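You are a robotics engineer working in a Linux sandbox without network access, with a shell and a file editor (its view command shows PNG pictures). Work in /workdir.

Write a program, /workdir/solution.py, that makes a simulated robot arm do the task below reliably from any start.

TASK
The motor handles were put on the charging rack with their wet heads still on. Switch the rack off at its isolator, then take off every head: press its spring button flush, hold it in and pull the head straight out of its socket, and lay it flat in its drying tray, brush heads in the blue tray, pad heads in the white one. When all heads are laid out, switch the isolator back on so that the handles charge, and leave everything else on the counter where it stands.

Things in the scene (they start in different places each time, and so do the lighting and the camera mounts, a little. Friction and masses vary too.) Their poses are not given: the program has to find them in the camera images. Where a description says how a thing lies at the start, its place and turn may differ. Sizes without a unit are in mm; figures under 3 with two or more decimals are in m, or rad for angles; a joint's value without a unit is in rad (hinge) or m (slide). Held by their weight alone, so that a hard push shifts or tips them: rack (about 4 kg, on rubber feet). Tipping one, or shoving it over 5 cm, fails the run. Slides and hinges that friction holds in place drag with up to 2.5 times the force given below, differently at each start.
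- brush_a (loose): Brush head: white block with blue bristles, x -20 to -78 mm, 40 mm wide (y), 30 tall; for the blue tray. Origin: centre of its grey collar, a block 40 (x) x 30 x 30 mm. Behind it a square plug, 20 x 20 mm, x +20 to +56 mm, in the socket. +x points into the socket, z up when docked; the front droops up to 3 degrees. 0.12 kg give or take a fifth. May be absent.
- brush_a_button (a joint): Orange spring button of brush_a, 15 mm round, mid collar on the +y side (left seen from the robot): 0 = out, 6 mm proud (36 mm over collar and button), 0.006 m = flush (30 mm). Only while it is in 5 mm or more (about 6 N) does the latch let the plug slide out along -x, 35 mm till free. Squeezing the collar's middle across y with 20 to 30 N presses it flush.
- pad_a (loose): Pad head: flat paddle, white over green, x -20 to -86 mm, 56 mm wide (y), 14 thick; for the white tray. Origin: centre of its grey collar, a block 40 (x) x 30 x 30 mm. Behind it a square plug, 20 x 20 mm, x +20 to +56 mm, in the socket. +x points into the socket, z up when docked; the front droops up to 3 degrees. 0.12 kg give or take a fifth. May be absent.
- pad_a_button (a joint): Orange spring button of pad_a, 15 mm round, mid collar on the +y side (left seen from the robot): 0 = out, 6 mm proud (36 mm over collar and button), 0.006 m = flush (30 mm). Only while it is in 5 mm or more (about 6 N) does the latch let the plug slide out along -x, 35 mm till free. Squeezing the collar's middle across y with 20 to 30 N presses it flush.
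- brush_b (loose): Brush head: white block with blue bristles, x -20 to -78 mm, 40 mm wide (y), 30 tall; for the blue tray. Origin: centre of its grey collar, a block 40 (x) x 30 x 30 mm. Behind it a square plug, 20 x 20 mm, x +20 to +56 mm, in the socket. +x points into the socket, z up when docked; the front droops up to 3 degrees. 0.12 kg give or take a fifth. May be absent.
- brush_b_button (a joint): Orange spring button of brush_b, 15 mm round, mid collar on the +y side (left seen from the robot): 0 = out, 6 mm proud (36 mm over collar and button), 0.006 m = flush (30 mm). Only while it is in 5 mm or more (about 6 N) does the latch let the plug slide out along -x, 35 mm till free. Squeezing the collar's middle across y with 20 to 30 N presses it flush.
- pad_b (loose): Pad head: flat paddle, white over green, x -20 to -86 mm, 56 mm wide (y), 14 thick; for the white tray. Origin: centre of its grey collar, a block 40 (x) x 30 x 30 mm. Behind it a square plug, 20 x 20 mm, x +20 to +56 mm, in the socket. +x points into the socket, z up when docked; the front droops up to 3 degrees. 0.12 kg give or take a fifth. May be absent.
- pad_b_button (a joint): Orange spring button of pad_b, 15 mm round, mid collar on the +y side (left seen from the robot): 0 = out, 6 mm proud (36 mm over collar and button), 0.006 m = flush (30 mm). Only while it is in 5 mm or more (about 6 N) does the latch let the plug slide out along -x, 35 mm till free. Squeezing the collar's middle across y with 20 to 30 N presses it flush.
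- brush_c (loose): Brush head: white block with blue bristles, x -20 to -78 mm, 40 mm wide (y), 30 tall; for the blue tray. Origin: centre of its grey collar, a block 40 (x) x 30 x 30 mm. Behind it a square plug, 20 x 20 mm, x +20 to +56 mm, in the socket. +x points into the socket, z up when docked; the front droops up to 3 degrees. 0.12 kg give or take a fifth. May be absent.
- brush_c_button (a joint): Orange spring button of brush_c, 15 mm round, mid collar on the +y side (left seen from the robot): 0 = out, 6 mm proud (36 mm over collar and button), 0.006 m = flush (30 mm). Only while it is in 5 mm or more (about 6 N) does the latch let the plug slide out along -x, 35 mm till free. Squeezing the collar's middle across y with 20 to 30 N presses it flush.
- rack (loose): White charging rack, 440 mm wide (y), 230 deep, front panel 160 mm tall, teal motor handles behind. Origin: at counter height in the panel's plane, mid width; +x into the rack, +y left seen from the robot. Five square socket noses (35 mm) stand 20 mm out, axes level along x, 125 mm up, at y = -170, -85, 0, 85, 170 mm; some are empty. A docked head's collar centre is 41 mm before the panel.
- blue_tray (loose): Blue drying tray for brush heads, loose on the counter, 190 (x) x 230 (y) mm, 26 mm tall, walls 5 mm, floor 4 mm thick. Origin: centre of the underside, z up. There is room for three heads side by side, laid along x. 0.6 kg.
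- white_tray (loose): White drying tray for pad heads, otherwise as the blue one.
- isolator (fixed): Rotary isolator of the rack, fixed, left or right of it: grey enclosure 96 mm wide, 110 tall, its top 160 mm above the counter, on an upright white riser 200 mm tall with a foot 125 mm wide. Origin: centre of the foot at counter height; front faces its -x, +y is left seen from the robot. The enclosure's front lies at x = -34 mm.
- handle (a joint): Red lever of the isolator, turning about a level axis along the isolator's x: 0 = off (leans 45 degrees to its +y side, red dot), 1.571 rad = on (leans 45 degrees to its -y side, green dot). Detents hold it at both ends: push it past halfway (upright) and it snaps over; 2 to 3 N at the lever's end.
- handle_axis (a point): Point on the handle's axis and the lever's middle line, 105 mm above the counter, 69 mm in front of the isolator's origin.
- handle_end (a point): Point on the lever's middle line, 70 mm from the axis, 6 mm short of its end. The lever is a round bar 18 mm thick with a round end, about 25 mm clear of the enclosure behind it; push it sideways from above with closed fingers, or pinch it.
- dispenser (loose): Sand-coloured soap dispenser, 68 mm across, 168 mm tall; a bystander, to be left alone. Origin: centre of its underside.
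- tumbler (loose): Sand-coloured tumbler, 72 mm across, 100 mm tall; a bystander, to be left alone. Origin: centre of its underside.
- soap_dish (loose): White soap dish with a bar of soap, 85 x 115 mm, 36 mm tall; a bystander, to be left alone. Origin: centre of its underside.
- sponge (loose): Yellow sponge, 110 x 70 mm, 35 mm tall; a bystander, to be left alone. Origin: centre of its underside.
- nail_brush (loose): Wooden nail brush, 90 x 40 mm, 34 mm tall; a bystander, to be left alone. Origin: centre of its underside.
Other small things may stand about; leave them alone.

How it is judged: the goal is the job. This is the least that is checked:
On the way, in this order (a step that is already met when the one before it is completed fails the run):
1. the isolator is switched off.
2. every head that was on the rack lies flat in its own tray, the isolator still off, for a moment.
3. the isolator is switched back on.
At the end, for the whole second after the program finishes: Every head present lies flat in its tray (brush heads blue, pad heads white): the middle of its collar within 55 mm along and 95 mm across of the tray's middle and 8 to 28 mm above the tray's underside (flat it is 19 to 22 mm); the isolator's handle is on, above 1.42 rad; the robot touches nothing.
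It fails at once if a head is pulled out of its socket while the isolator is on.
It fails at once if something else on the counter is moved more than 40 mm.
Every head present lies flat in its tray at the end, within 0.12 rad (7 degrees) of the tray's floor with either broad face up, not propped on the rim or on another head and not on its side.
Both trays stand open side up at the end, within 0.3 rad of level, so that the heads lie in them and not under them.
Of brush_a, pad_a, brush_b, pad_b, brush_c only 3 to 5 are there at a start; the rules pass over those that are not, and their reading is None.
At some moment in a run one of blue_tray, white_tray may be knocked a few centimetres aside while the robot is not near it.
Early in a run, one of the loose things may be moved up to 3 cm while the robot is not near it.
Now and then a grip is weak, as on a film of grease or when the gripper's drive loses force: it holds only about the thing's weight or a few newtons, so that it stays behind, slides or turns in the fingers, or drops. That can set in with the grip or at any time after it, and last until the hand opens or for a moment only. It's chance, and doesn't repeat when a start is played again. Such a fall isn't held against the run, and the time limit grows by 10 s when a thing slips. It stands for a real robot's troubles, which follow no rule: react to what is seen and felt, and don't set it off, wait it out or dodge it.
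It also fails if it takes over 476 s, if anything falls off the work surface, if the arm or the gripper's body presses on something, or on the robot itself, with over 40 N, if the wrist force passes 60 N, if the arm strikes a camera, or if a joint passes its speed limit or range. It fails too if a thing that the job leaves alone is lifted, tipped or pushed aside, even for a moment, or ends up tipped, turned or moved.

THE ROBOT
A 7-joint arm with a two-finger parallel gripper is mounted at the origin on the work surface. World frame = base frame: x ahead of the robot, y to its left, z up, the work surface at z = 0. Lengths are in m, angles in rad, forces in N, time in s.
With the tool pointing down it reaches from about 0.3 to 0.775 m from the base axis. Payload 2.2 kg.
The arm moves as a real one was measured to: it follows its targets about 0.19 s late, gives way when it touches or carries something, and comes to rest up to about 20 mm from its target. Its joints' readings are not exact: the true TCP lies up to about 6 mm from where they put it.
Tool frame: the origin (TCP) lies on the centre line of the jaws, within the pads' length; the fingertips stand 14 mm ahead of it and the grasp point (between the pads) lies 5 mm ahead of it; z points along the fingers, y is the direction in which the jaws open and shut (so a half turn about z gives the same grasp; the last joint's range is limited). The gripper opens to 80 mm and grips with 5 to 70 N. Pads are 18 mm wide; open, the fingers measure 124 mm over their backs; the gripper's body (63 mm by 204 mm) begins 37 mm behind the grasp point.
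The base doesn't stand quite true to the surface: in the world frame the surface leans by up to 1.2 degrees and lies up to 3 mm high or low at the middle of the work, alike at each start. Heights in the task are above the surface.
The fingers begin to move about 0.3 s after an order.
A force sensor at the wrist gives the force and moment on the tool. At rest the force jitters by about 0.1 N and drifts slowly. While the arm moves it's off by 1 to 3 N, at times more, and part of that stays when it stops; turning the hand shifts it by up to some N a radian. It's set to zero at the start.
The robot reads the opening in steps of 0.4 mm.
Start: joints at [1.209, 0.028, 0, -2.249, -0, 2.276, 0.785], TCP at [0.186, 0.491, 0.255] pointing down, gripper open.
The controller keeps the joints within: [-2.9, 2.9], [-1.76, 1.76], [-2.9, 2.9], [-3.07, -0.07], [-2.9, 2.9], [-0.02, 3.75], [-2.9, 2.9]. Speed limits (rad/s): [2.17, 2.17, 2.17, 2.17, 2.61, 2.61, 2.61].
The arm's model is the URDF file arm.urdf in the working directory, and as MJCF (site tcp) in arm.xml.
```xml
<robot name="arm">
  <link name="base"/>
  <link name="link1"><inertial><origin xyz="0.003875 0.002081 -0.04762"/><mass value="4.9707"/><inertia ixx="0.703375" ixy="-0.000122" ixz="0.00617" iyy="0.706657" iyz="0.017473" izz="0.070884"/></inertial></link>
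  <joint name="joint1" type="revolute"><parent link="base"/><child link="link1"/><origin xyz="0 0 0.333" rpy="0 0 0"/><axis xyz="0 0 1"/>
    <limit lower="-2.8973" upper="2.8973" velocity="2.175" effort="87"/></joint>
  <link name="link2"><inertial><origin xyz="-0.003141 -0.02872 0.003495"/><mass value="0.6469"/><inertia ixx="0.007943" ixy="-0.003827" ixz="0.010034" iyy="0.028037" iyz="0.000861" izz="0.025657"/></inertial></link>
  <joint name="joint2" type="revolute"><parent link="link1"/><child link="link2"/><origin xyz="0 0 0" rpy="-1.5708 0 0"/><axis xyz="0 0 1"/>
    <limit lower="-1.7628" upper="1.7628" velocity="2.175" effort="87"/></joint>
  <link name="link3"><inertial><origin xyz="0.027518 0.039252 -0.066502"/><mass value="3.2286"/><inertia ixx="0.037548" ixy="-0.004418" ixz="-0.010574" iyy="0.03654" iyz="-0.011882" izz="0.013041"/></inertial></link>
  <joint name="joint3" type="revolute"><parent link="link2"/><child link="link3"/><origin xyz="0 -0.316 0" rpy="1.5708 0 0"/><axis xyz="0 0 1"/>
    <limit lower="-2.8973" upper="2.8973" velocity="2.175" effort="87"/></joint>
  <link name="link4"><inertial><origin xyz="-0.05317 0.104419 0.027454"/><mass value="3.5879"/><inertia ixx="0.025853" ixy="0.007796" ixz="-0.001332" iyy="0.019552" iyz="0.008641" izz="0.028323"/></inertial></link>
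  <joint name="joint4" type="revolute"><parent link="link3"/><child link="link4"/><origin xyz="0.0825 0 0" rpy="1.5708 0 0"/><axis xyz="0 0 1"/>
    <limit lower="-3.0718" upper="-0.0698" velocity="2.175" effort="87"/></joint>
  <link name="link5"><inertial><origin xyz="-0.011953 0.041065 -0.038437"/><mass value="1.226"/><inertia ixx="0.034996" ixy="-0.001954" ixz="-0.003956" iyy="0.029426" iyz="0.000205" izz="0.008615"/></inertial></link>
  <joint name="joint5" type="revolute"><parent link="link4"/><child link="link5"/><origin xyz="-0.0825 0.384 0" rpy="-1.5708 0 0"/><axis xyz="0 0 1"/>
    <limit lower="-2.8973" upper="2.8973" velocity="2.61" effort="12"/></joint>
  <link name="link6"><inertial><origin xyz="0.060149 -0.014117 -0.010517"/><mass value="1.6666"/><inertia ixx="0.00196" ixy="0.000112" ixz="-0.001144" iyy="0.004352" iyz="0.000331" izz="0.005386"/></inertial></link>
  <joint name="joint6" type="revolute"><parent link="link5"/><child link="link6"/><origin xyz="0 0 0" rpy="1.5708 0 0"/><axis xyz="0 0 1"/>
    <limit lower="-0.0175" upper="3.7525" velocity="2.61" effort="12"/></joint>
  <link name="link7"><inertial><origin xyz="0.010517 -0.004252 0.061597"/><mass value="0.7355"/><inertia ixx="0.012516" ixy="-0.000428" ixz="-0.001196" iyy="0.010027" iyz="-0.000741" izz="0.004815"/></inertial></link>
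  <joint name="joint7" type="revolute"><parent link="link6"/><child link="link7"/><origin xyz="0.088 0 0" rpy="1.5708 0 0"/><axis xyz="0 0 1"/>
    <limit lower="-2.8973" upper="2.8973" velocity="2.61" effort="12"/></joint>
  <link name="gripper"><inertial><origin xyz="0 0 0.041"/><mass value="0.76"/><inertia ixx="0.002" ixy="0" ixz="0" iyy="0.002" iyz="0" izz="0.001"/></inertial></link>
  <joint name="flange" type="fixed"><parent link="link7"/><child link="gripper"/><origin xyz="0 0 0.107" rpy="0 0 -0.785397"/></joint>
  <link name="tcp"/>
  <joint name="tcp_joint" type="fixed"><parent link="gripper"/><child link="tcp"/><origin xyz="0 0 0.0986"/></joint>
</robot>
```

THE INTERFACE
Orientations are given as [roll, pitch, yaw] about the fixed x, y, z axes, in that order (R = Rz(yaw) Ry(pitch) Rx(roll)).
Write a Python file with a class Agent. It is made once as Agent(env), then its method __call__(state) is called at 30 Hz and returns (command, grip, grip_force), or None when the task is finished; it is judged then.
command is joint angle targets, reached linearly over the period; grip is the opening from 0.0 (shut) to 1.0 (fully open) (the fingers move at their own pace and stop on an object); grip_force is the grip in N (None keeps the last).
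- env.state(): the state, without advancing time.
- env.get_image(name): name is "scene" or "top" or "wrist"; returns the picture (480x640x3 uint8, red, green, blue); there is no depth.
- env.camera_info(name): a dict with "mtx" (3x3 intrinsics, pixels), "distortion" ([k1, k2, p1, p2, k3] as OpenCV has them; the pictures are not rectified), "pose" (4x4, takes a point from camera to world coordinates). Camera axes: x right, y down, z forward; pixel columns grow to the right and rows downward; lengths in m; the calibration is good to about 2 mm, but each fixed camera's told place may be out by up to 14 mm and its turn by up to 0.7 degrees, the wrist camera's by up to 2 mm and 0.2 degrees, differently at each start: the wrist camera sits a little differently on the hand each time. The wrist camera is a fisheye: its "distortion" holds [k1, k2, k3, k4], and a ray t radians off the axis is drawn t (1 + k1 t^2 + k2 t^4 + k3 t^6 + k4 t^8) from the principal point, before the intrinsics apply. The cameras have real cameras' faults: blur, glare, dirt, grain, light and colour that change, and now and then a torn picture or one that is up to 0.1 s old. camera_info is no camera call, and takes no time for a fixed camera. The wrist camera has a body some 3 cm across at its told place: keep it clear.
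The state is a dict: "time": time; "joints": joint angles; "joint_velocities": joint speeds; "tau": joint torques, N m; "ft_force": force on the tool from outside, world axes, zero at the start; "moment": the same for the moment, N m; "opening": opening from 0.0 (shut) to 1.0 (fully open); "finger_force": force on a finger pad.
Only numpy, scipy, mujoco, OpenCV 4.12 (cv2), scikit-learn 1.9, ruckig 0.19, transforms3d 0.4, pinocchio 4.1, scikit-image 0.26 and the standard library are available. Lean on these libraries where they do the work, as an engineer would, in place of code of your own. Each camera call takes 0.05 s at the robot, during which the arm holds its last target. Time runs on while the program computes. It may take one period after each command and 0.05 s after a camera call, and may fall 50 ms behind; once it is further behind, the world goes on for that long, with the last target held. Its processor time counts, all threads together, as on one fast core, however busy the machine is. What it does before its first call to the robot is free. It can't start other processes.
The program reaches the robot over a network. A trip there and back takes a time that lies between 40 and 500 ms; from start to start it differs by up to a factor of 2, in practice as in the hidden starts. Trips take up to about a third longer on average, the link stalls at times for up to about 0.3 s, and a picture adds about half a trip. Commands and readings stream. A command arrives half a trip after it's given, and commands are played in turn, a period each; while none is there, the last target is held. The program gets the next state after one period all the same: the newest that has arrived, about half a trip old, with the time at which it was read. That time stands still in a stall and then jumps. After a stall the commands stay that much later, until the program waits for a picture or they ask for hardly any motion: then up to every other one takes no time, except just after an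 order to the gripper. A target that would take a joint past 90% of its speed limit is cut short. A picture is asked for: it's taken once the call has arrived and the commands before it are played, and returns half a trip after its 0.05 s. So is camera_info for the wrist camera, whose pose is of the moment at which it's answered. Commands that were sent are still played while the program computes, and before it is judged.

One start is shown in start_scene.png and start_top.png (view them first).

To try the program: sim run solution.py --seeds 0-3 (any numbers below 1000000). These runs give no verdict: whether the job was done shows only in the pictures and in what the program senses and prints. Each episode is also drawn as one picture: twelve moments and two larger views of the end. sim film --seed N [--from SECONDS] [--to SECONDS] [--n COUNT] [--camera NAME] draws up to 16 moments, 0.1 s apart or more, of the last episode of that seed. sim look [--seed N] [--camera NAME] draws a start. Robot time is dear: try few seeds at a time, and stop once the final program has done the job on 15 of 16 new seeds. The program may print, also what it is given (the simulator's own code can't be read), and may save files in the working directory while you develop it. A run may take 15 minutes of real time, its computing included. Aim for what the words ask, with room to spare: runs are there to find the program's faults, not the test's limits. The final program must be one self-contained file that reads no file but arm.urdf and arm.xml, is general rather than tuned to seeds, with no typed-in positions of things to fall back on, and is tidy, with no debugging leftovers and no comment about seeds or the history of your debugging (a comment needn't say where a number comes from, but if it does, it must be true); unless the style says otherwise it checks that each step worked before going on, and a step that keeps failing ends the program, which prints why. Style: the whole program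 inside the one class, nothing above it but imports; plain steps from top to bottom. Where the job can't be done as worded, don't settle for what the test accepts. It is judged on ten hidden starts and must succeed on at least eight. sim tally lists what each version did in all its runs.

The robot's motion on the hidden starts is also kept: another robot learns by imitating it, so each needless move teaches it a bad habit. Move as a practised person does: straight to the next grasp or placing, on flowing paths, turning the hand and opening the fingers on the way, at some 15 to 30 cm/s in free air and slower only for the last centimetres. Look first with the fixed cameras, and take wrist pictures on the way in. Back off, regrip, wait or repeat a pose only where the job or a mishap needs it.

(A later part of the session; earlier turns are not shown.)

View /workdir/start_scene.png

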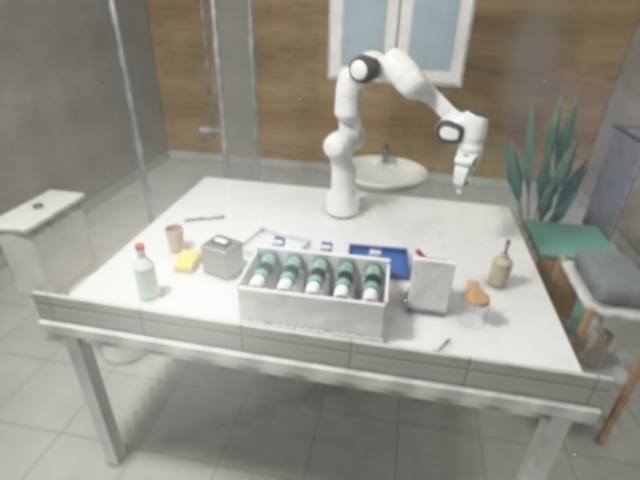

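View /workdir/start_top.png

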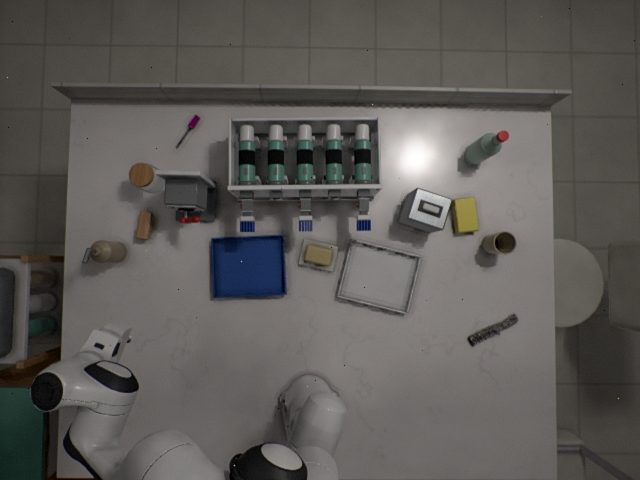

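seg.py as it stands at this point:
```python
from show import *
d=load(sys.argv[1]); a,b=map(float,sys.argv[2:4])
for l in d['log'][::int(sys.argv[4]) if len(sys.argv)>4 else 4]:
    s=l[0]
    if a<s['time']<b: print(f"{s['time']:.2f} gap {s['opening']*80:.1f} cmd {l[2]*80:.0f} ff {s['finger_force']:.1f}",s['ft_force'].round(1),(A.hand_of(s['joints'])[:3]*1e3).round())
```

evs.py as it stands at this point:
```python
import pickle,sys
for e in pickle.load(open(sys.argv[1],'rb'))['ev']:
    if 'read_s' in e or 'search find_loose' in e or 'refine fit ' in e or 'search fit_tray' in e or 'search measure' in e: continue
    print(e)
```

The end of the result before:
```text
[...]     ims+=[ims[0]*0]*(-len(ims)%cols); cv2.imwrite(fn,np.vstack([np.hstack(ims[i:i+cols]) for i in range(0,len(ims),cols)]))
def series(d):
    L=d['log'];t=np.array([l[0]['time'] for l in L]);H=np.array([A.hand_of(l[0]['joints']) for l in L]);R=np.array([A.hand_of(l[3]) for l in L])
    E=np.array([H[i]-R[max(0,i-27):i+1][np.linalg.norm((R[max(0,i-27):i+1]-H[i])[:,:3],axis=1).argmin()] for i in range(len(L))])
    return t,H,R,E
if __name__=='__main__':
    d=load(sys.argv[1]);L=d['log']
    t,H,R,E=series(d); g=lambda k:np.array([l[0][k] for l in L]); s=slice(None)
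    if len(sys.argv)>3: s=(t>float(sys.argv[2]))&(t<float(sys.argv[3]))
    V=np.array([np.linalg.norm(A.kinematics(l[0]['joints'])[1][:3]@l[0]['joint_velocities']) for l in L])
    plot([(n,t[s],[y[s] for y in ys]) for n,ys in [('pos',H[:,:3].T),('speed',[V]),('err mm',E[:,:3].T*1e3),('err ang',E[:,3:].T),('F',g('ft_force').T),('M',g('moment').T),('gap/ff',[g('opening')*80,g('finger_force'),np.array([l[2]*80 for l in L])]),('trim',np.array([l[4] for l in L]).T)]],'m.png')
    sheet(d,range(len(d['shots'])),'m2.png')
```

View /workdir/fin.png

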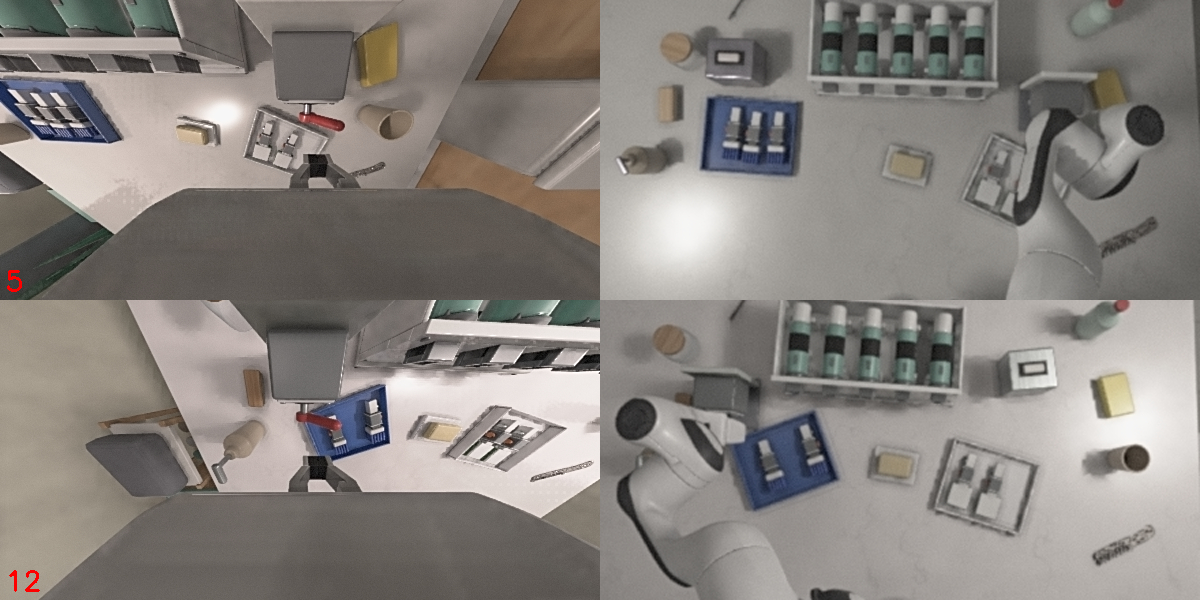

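```bash
cd /workdir && python seg.py data/r_22350464_215.pkl 60 70 5; python evs.py data/r_22350464_215.pkl | grep -A1 shot | tail -24; python show.py data/r_22350464_215.pkl; cp m2.png m3.png; python seg.py data/r_22350467_214.pkl 53 70 6;  python evs.py data/r_22350467_214.pkl | grep -A1 shot | tail -34; python show.py data/r_22350467_214.pkl
```

View /workdir/m3.png

View /workdir/m2.png

```text
60.72 gap 50.1 cmd 50 ff 0.0 [-0.1  0.5  0.2] [390. 174. 190.]
60.88 gap 50.1 cmd 50 ff 0.0 [0.1 0.7 0.1] [390. 174. 190.]
61.05 gap 50.1 cmd 50 ff 0.0 [0.1 0.5 0. ] [390. 174. 190.]
61.22 gap 50.1 cmd 50 ff 0.0 [-0.5  3.1 -0.4] [391. 171. 190.]
61.38 gap 50.1 cmd 50 ff 0.0 [-0.2  1.9 -0.4] [398. 142. 189.]
61.54 gap 50.1 cmd 50 ff 0.0 [-0.7  0.6 -0.6] [408.  98. 189.]
61.72 gap 50.1 cmd 50 ff 0.0 [-0.4  1.4 -0.8] [416.  52. 189.]
61.88 gap 50.1 cmd 50 ff 0.0 [0.5 0.3 0.7] [424.  10. 189.]
63.23 gap 50.1 cmd 76 ff 0.0 [-0.4  0.6  0.2] [431. -27. 188.]
63.40 gap 50.1 cmd 76 ff 0.0 [-0.   0.7  0. ] [431. -27. 188.]
63.57 gap 50.1 cmd 76 ff 0.0 [-0.2  0.3  0.3] [431. -27. 188.]
63.73 gap 50.1 cmd 76 ff 0.0 [-0.9  0.2  0.8] [433. -27. 187.]
63.90 gap 60.8 cmd 76 ff 0.0 [-0.1  0.5  0.7] [447. -25. 181.]
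64.07 gap 74.6 cmd 76 ff 0.0 [0.9 0.6 0.8] [461. -23. 164.]
64.23 gap 76.1 cmd 76 ff 0.0 [ 0.3 -0.1  0.5] [464. -22. 139.]
64.40 gap 76.1 cmd 76 ff 0.0 [ 0.9 -0.1  0. ] [465. -22. 112.]
64.56 gap 76.1 cmd 76 ff 0.0 [ 0.6  0.8 -0.1] [465. -22.  88.]
64.73 gap 76.1 cmd 76 ff 0.0 [0.1 0.5 0.1] [465. -22.  62.]
64.90 gap 76.1 cmd 0 ff 0.0 [-0.4  0.9 -0. ] [466. -22.  46.]
65.07 gap 76.1 cmd 0 ff 7.1 [-6.1 -0.2 14.1] [466. -22.  43.]
65.23 gap 76.1 cmd 0 ff 8.2 [-7.5  0.1 16.9] [467. -22.  43.]
65.40 gap 76.1 cmd 0 ff 8.0 [-7.6  0.  16.5] [467. -22.  43.]
65.57 gap 70.0 cmd 0 ff 10.4 [-10.    3.5  21.2] [466. -19.  43.]
65.73 gap 56.6 cmd 0 ff 37.7 [-11.    3.6  24.1] [465. -12.  43.]
65.90 gap 56.6 cmd 0 ff 37.4 [-11.    4.   23.9] [465. -12.  43.]
66.06 gap 56.6 cmd 0 ff 37.4 [-11.3   3.7  24. ] [465. -12.  43.]
66.24 gap 56.6 cmd 0 ff 34.8 [-8.4  4.1 17.1] [465. -12.  43.]
66.40 gap 56.6 cmd 0 ff 29.4 [-0.5  2.3  0.4] [464. -13.  44.]
66.58 gap 56.6 cmd 0 ff 29.2 [-0.2  0.6 -1.9] [465. -21.  47.]
66.72 gap 56.6 cmd 0 ff 29.2 [ 0.2  0.4 -1.9] [466. -26.  61.]
66.90 gap 56.6 cmd 0 ff 29.2 [-0.9 -0.2 -1.4] [467. -27.  89.]
67.07 gap 56.6 cmd 0 ff 29.2 [ 0.1  0.2 -0.5] [467. -27. 117.]
67.23 gap 56.2 cmd 0 ff 29.3 [ 0.   0.9 -1.6] [465. -27. 143.]
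67.40 gap 55.9 cmd 0 ff 29.5 [0.9 1.6 0.5] [460. -33. 166.]
67.57 gap 55.9 cmd 0 ff 29.5 [ 0.9  1.3 -0.5] [438. -60. 173.]
67.73 gap 55.9 cmd 0 ff 29.5 [ 0.7  0.6 -1.6] [406. -97. 173.]
67.90 gap 55.9 cmd 0 ff 29.5 [-0.1  0.8 -2. ] [ 376. -132.  173.]
68.07 gap 55.9 cmd 0 ff 29.5 [-0.3  0.6 -1.8] [ 347. -165.  173.]
68.23 gap 55.9 cmd 0 ff 29.5 [-0.  -0.9 -1. ] [ 318. -199.  173.]
69.12 gap 55.9 cmd 0 ff 29.5 [ 0.3  0.5 -1.1] [ 290. -227.  175.]
69.28 gap 55.9 cmd 0 ff 29.5 [ 0.1  0.7 -1.2] [ 290. -227.  175.]
69.45 gap 55.9 cmd 0 ff 29.5 [ 0.2  0.6 -1.1] [ 290. -227.  175.]
69.62 gap 55.9 cmd 0 ff 29.5 [-0.5  0.5  0.6] [ 290. -228.  171.]
69.78 gap 55.9 cmd 0 ff 29.5 [0.4 0.3 0.1] [ 295. -229.  149.]
69.92 gap 55.9 cmd 0 ff 29.5 [-0.2  0.3 -1.4] [ 302. -230.  119.]
shot 10 t=30.2 by measure_rack err=[-0.611  0.235 -0.477  0.08  -1.552  0.088] v=0.001 gap=62.0
   refine measure_rack [598.9  70.1   1.3] [-0.3 -0.1 -4.2] q=0.77 0.04s
shot 11 t=35.4 by measure_tray err=[-0.144  0.267  0.208 -0.192  1.014  0.354] v=0.001 gap=29.8
shot 12 t=38.0 by lay_in_tray err=[ 0.022 -0.676  0.58  -0.957 -1.314 -2.478] v=0.001 gap=47.1
   refine lies_at [426.3 323.4  15.8] [-0.1  0.4 19.5] q=0.71 0.02s
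shot 13 t=40.5 by measure_rack err=[-0.601 -1.174 -0.31  -0.311 -1.42  -1.287] v=0.002 gap=62.0
   refine measure_rack [598.5  71.    1.2] [-0.1 -0.1 -4.1] q=0.81 0.04s
shot 14 t=45.2 by measure_tray err=[-0.045  0.052  0.26  -0.188  0.889  2.373] v=0.003 gap=29.8
shot 15 t=49.5 by find_loose err=[-0.831 -0.433  0.394 -0.596  0.132 -3.483] v=0.001 gap=50.1
   search fit_loose [451.6 233.9  18.9] [ 0.  0. 16.] q=0.75 0.03s
--
shot 16 t=55.3 by tip_over err=[-0.175 -2.001 -1.349 -0.8   -1.799 -0.954] v=0.002 gap=29.5
shot 17 t=59.8 by find_loose err=[-1.702 -0.831  0.422 -0.85   0.245 -0.955] v=0.002 gap=50.1
   search fit_loose [469.8 217.   18.9] [ 0.  0. 16.] q=0.84 0.05s
--
shot 18 t=62.5 by find_loose err=[ 0.859 -0.676 -1.536 -1.255 -0.153  3.433] v=0.002 gap=50.1
   search fit_loose [517.5  -8.5  19.8] [ 0.  0. 16.] q=0.63 0.09s
--
shot 19 t=68.8 by measure_tray err=[-1.5   -1.078 -2.334  0.48  -0.4   -4.841] v=0.008 gap=55.9
shot 20 t=71.6 by lay_in_tray err=[-1.466 -0.629 -1.68  -1.249 -0.164 -0.065] v=0.002 gap=65.8
shot 21 t=73.7 by find_loose err=[-0.819  0.441 -2.263  3.083 -2.195  2.334] v=0.002 gap=50.1
   search fit_loose [ 369.8 -256.1   19.8] [  0.   0. -16.] q=0.53 0.09s
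--
shot 22 t=80.6 by switch err=[-0.529 -3.179 -1.531 -6.105 -2.176 -1.341] v=0.001 gap=0.4
53.08 gap 59.7 cmd 60 ff 0.0 [ 0.5 -1.   0.6] [404. 161. 186.]
53.27 gap 60.1 cmd 60 ff 0.0 [ 0.7 -0.8  0.2] [429. 179. 180.]
53.48 gap 60.1 cmd 60 ff 0.0 [ 1.3 -0.6  1. ] [447. 192. 166.]
53.67 gap 60.1 cmd 60 ff 0.0 [ 0.7 -0.9  0.2] [450. 194. 137.]
53.88 gap 60.1 cmd 60 ff 0.0 [ 1.5 -0.7 -0.6] [450. 192. 103.]
54.08 gap 60.1 cmd 60 ff 0.0 [ 1.3 -0.9  0.3] [450. 191.  72.]
54.27 gap 60.1 cmd 60 ff 0.0 [ 1.5 -1.1 -0.9] [451. 191.  45.]
54.48 gap 60.1 cmd 0 ff 0.0 [ 1.1 -0.9  0.1] [452. 191.  30.]
54.68 gap 60.1 cmd 0 ff 0.0 [ 0.9 -0.9 -0.3] [451. 191.  18.]
54.84 gap 60.1 cmd 0 ff 0.0 [ 0.8 -0.7 -0. ] [451. 191.  13.]
55.08 gap 50.9 cmd 0 ff 0.0 [ 0.8 -0.7  0.1] [452. 191.  13.]
55.27 gap 39.4 cmd 0 ff 30.0 [ 0.7 -0.8  0.2] [452. 191.  13.]
55.48 gap 39.8 cmd 0 ff 3.9 [ 1.1 -0.8 -0.1] [452. 191.  13.]
55.68 gap 39.8 cmd 0 ff 3.8 [ 0.5 -0.9  0.1] [452. 191.  13.]
55.88 gap 39.8 cmd 0 ff 3.8 [ 0.9 -1.  -1.3] [453. 191.  18.]
56.08 gap 36.3 cmd 0 ff 0.0 [ 1.  -0.5  0.1] [453. 191.  39.]
56.27 gap 3.1 cmd 0 ff 0.0 [ 1.3 -0.7 -0.4] [454. 192.  67.]
56.48 gap 0.4 cmd 50 ff 0.0 [ 1.1 -0.3  0.1] [453. 193. 101.]
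56.67 gap 0.4 cmd 50 ff 0.0 [ 0.9 -0.1  0.2] [451. 194. 131.]
56.88 gap 0.4 cmd 50 ff 0.0 [ 1.9 -0.9  0.9] [448. 194. 160.]
57.08 gap 8.8 cmd 50 ff 0.0 [ 2.2  0.1 -0.9] [431. 191. 178.]
57.27 gap 28.3 cmd 50 ff 0.0 [ 1.3  0.1 -0.2] [398. 183. 183.]
57.99 gap 50.1 cmd 60 ff 0.0 [ 1.  -0.3  0. ] [362. 174. 189.]
59.01 gap 50.1 cmd 60 ff 0.0 [ 1.  -0.3 -0. ] [362. 174. 189.]
59.22 gap 50.1 cmd 60 ff 0.0 [ 1.1 -0.4 -0.1] [362. 174. 189.]
59.41 gap 50.1 cmd 60 ff 0.0 [-0.4 -0.7  0.3] [365. 175. 189.]
59.62 gap 59.7 cmd 60 ff 0.0 [-0.2 -0.   1.2] [392. 181. 185.]
59.81 gap 60.1 cmd 60 ff 0.0 [ 0.9 -1.   0.9] [424. 189. 179.]
60.02 gap 60.1 cmd 60 ff 0.0 [ 1.6 -0.1  1.1] [447. 195. 165.]
60.20 gap 60.1 cmd 60 ff 0.0 [ 1.6 -0.8  0.3] [451. 195. 137.]
60.41 gap 60.1 cmd 60 ff 0.0 [ 1.5 -1.3 -0.1] [451. 194. 102.]
60.62 gap 60.1 cmd 60 ff 0.0 [ 1.1 -0.4  0.9] [451. 193.  70.]
60.82 gap 60.1 cmd 60 ff 0.0 [ 1.2 -1.3 -1.1] [451. 192.  43.]
61.01 gap 60.1 cmd 0 ff 0.0 [ 0.4 -0.7  0.2] [452. 192.  29.]
61.21 gap 60.1 cmd 0 ff 0.0 [ 0.7 -0.8  0.3] [452. 192.  18.]
61.41 gap 60.1 cmd 0 ff 0.0 [ 0.9 -0.6 -0.1] [452. 192.  12.]
61.62 gap 50.9 cmd 0 ff 0.0 [ 1.  -0.7  0.1] [452. 193.  12.]
61.81 gap 39.4 cmd 0 ff 30.0 [ 0.6 -0.9  0.4] [452. 193.  12.]
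62.00 gap 39.4 cmd 0 ff 30.0 [ 0.6 -0.7  0.4] [452. 193.  12.]
62.21 gap 39.4 cmd 0 ff 30.0 [ 0.2 -0.7 -0.1] [452. 193.  12.]
62.42 gap 39.4 cmd 0 ff 30.0 [ 1.  -0.3 -2.5] [453. 193.  16.]
62.62 gap 39.4 cmd 0 ff 30.0 [ 0.7 -0.9 -2.1] [453. 193.  37.]
62.81 gap 39.4 cmd 0 ff 30.0 [ 1.1 -0.6 -2.2] [453. 193.  64.]
63.00 gap 39.4 cmd 0 ff 30.0 [ 1.5 -0.4 -1.2] [452. 194.  95.]
63.21 gap 39.4 cmd 0 ff 30.0 [ 1.  -0.7 -1. ] [451. 195. 128.]
63.42 gap 39.4 cmd 0 ff 30.0 [ 1.1 -2.8 -0.4] [449. 197. 160.]
63.62 gap 39.4 cmd 0 ff 30.0 [ 2.1 -3.  -1.1] [443. 226. 174.]
63.81 gap 39.4 cmd 0 ff 30.0 [ 0.9 -0.2 -1.6] [433. 278. 172.]
64.01 gap 39.4 cmd 0 ff 30.0 [ 0.9 -0.5 -1.9] [424. 331. 170.]
64.77 gap 39.4 cmd 0 ff 30.0 [ 1.  -0.4 -1.4] [417. 372. 169.]
64.97 gap 39.4 cmd 0 ff 30.0 [ 0.8 -0.4 -1.2] [417. 372. 169.]
65.17 gap 39.4 cmd 0 ff 30.0 [ 0.8 -0.4 -0.4] [417. 371. 168.]
65.37 gap 39.4 cmd 0 ff 30.0 [ 0.6 -0.2 -0.4] [421. 370. 150.]
65.58 gap 39.4 cmd 0 ff 30.0 [ 0.6 -0.3 -1. ] [431. 369. 106.]
65.78 gap 39.4 cmd 0 ff 30.0 [ 0.6 -0.5 -1.2] [440. 369.  64.]
65.97 gap 39.4 cmd 50 ff 34.6 [-2.5 -2.6  6.2] [445. 369.  40.]
66.17 gap 39.4 cmd 50 ff 40.4 [-5.9 -5.3 14.4] [446. 370.  40.]
66.38 gap 39.4 cmd 50 ff 42.9 [-7.  -6.4 17.7] [446. 370.  39.]
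66.58 gap 40.6 cmd 50 ff 7.9 [-5.2 -5.8 16.1] [446. 370.  39.]
67.29 gap 49.7 cmd 50 ff 8.9 [-6.2 -6.2 17.9] [448. 369.  39.]
67.49 gap 49.7 cmd 50 ff 8.9 [-5.9 -5.8 17.5] [448. 369.  39.]
67.68 gap 50.1 cmd 50 ff 4.1 [-1.  -1.9  8.4] [448. 369.  40.]
67.89 gap 50.1 cmd 50 ff 0.0 [ 0.9 -0.5 -1.7] [445. 369.  43.]
68.08 gap 50.1 cmd 50 ff 0.0 [ 0.4 -0.2 -0.6] [439. 371.  76.]
68.29 gap 50.1 cmd 50 ff 0.0 [1.  0.5 0.3] [428. 373. 136.]
68.98 gap 50.1 cmd 62 ff 0.0 [ 0.9 -0.3  0.1] [413. 347. 186.]
69.88 gap 50.1 cmd 62 ff 0.0 [ 0.9 -0.3  0. ] [413. 347. 186.]
   refine measure_rack [598.  -13.    0.1] [-0.4 -0.1 -3. ] q=0.72 0.02s
--
shot 8 t=29.5 by find_loose err=[-1.707 -0.347 -0.107 -0.741  0.3   -0.83 ] v=0.002 gap=50.1
   search fit_loose [508.8 150.9  20.4] [  0.    0.  -24.1] q=0.47 0.08s
--
shot 9 t=36.6 by measure_tray err=[ 0.475  0.176 -1.349 -2.697  0.408  3.073] v=0.002 gap=55.5
shot 10 t=39.6 by lay_in_tray err=[-0.034  0.155 -0.548 -0.376  1.037  0.278] v=0.001 gap=65.8
shot 11 t=42.0 by find_loose err=[ 0.081  0.732 -1.408  2.115  0.724  2.52 ] v=0.001 gap=50.1
   search fit_loose [ 387.5 -236.5   20.4] [  0.    0.  -24.1] q=0.53 0.05s
--
shot 12 t=44.8 by measure_rack err=[ 0.116  0.187 -0.143  0.996 -1.001 -2.835] v=0.002 gap=62.0
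   refine measure_rack [599.3 -14.7  -0.3] [-0.7 -0.1 -3.1] q=0.82 0.04s
shot 13 t=51.4 by find_loose err=[-0.95  -2.542 -0.174 -1.862 -1.915 -1.124] v=0.003 gap=50.1
   search fit_loose [500.  160.   13.3] [  0.    0.  -32.1] q=0.79 0.04s
--
shot 14 t=58.0 by find_loose err=[-1.309 -0.903 -0.643 -1.249 -1.478  4.377] v=0.002 gap=50.1
   search fit_loose [498.4 159.7  13.3] [  0.    0.  -32.1] q=0.79 0.04s
--
shot 15 t=64.6 by measure_tray err=[-0.404  0.259 -1.625 -0.13  -1.985  1.351] v=0.001 gap=39.4
shot 16 t=67.1 by lay_in_tray err=[-0.223 -0.554 25.706  4.724  5.69   3.913] v=0.002 gap=49.7
shot 17 t=69.0 by find_loose err=[ 0.098 -1.244 -4.009 -5.732 -4.574 -2.337] v=0.002 gap=50.1
   search fit_loose [497.1 360.1  13.3] [ 0.  0. -8.] q=0.87 0.04s
--
shot 18 t=71.8 by measure_rack err=[ 0.309  0.405 -1.721 -0.756  0.113 -0.479] v=0.002 gap=62.0
   refine measure_rack [598.5 -12.9   0.1] [-0.3 -0.1 -2.9] q=0.75 0.04s
shot 19 t=77.6 by measure_tray err=[ 0.551 -0.263 -0.46  -1.716 -0.234  2.019] v=0.002 gap=29.8
shot 20 t=80.1 by lay_in_tray err=[ 0.015  1.023  0.34   1.559 -0.37   1.991] v=0.001 gap=47.1
   refine lies_at [ 354.6 -324.    20.8] [ -0.3  -0.5 -26.3] q=0.62 0.02s
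shot 21 t=83.2 by measure_rack err=[-0.248  1.263 -0.669  1.464 -0.904 -0.19 ] v=0.002 gap=62.0
   refine measure_rack [599.1 -13.9   0.2] [-0.5 -0.1 -3. ] q=0.80 0.04s
shot 22 t=88.7 by measure_tray err=[ 0.309  0.04  -0.114 -1.66  -0.062 -0.618] v=0.003 gap=29.8
shot 23 t=91.2 by lay_in_tray err=[ 0.451 -1.358  1.547 -2.456  0.827 -1.203] v=0.003 gap=47.1
   refine lies_at [496.4 306.3  16.8] [-0.1 -0.1 -5.1] q=0.68 0.02s
shot 24 t=97.0 by switch err=[ 0.882  3.058 -0.471  2.571  1.54   0.674] v=0.002 gap=0.4
```

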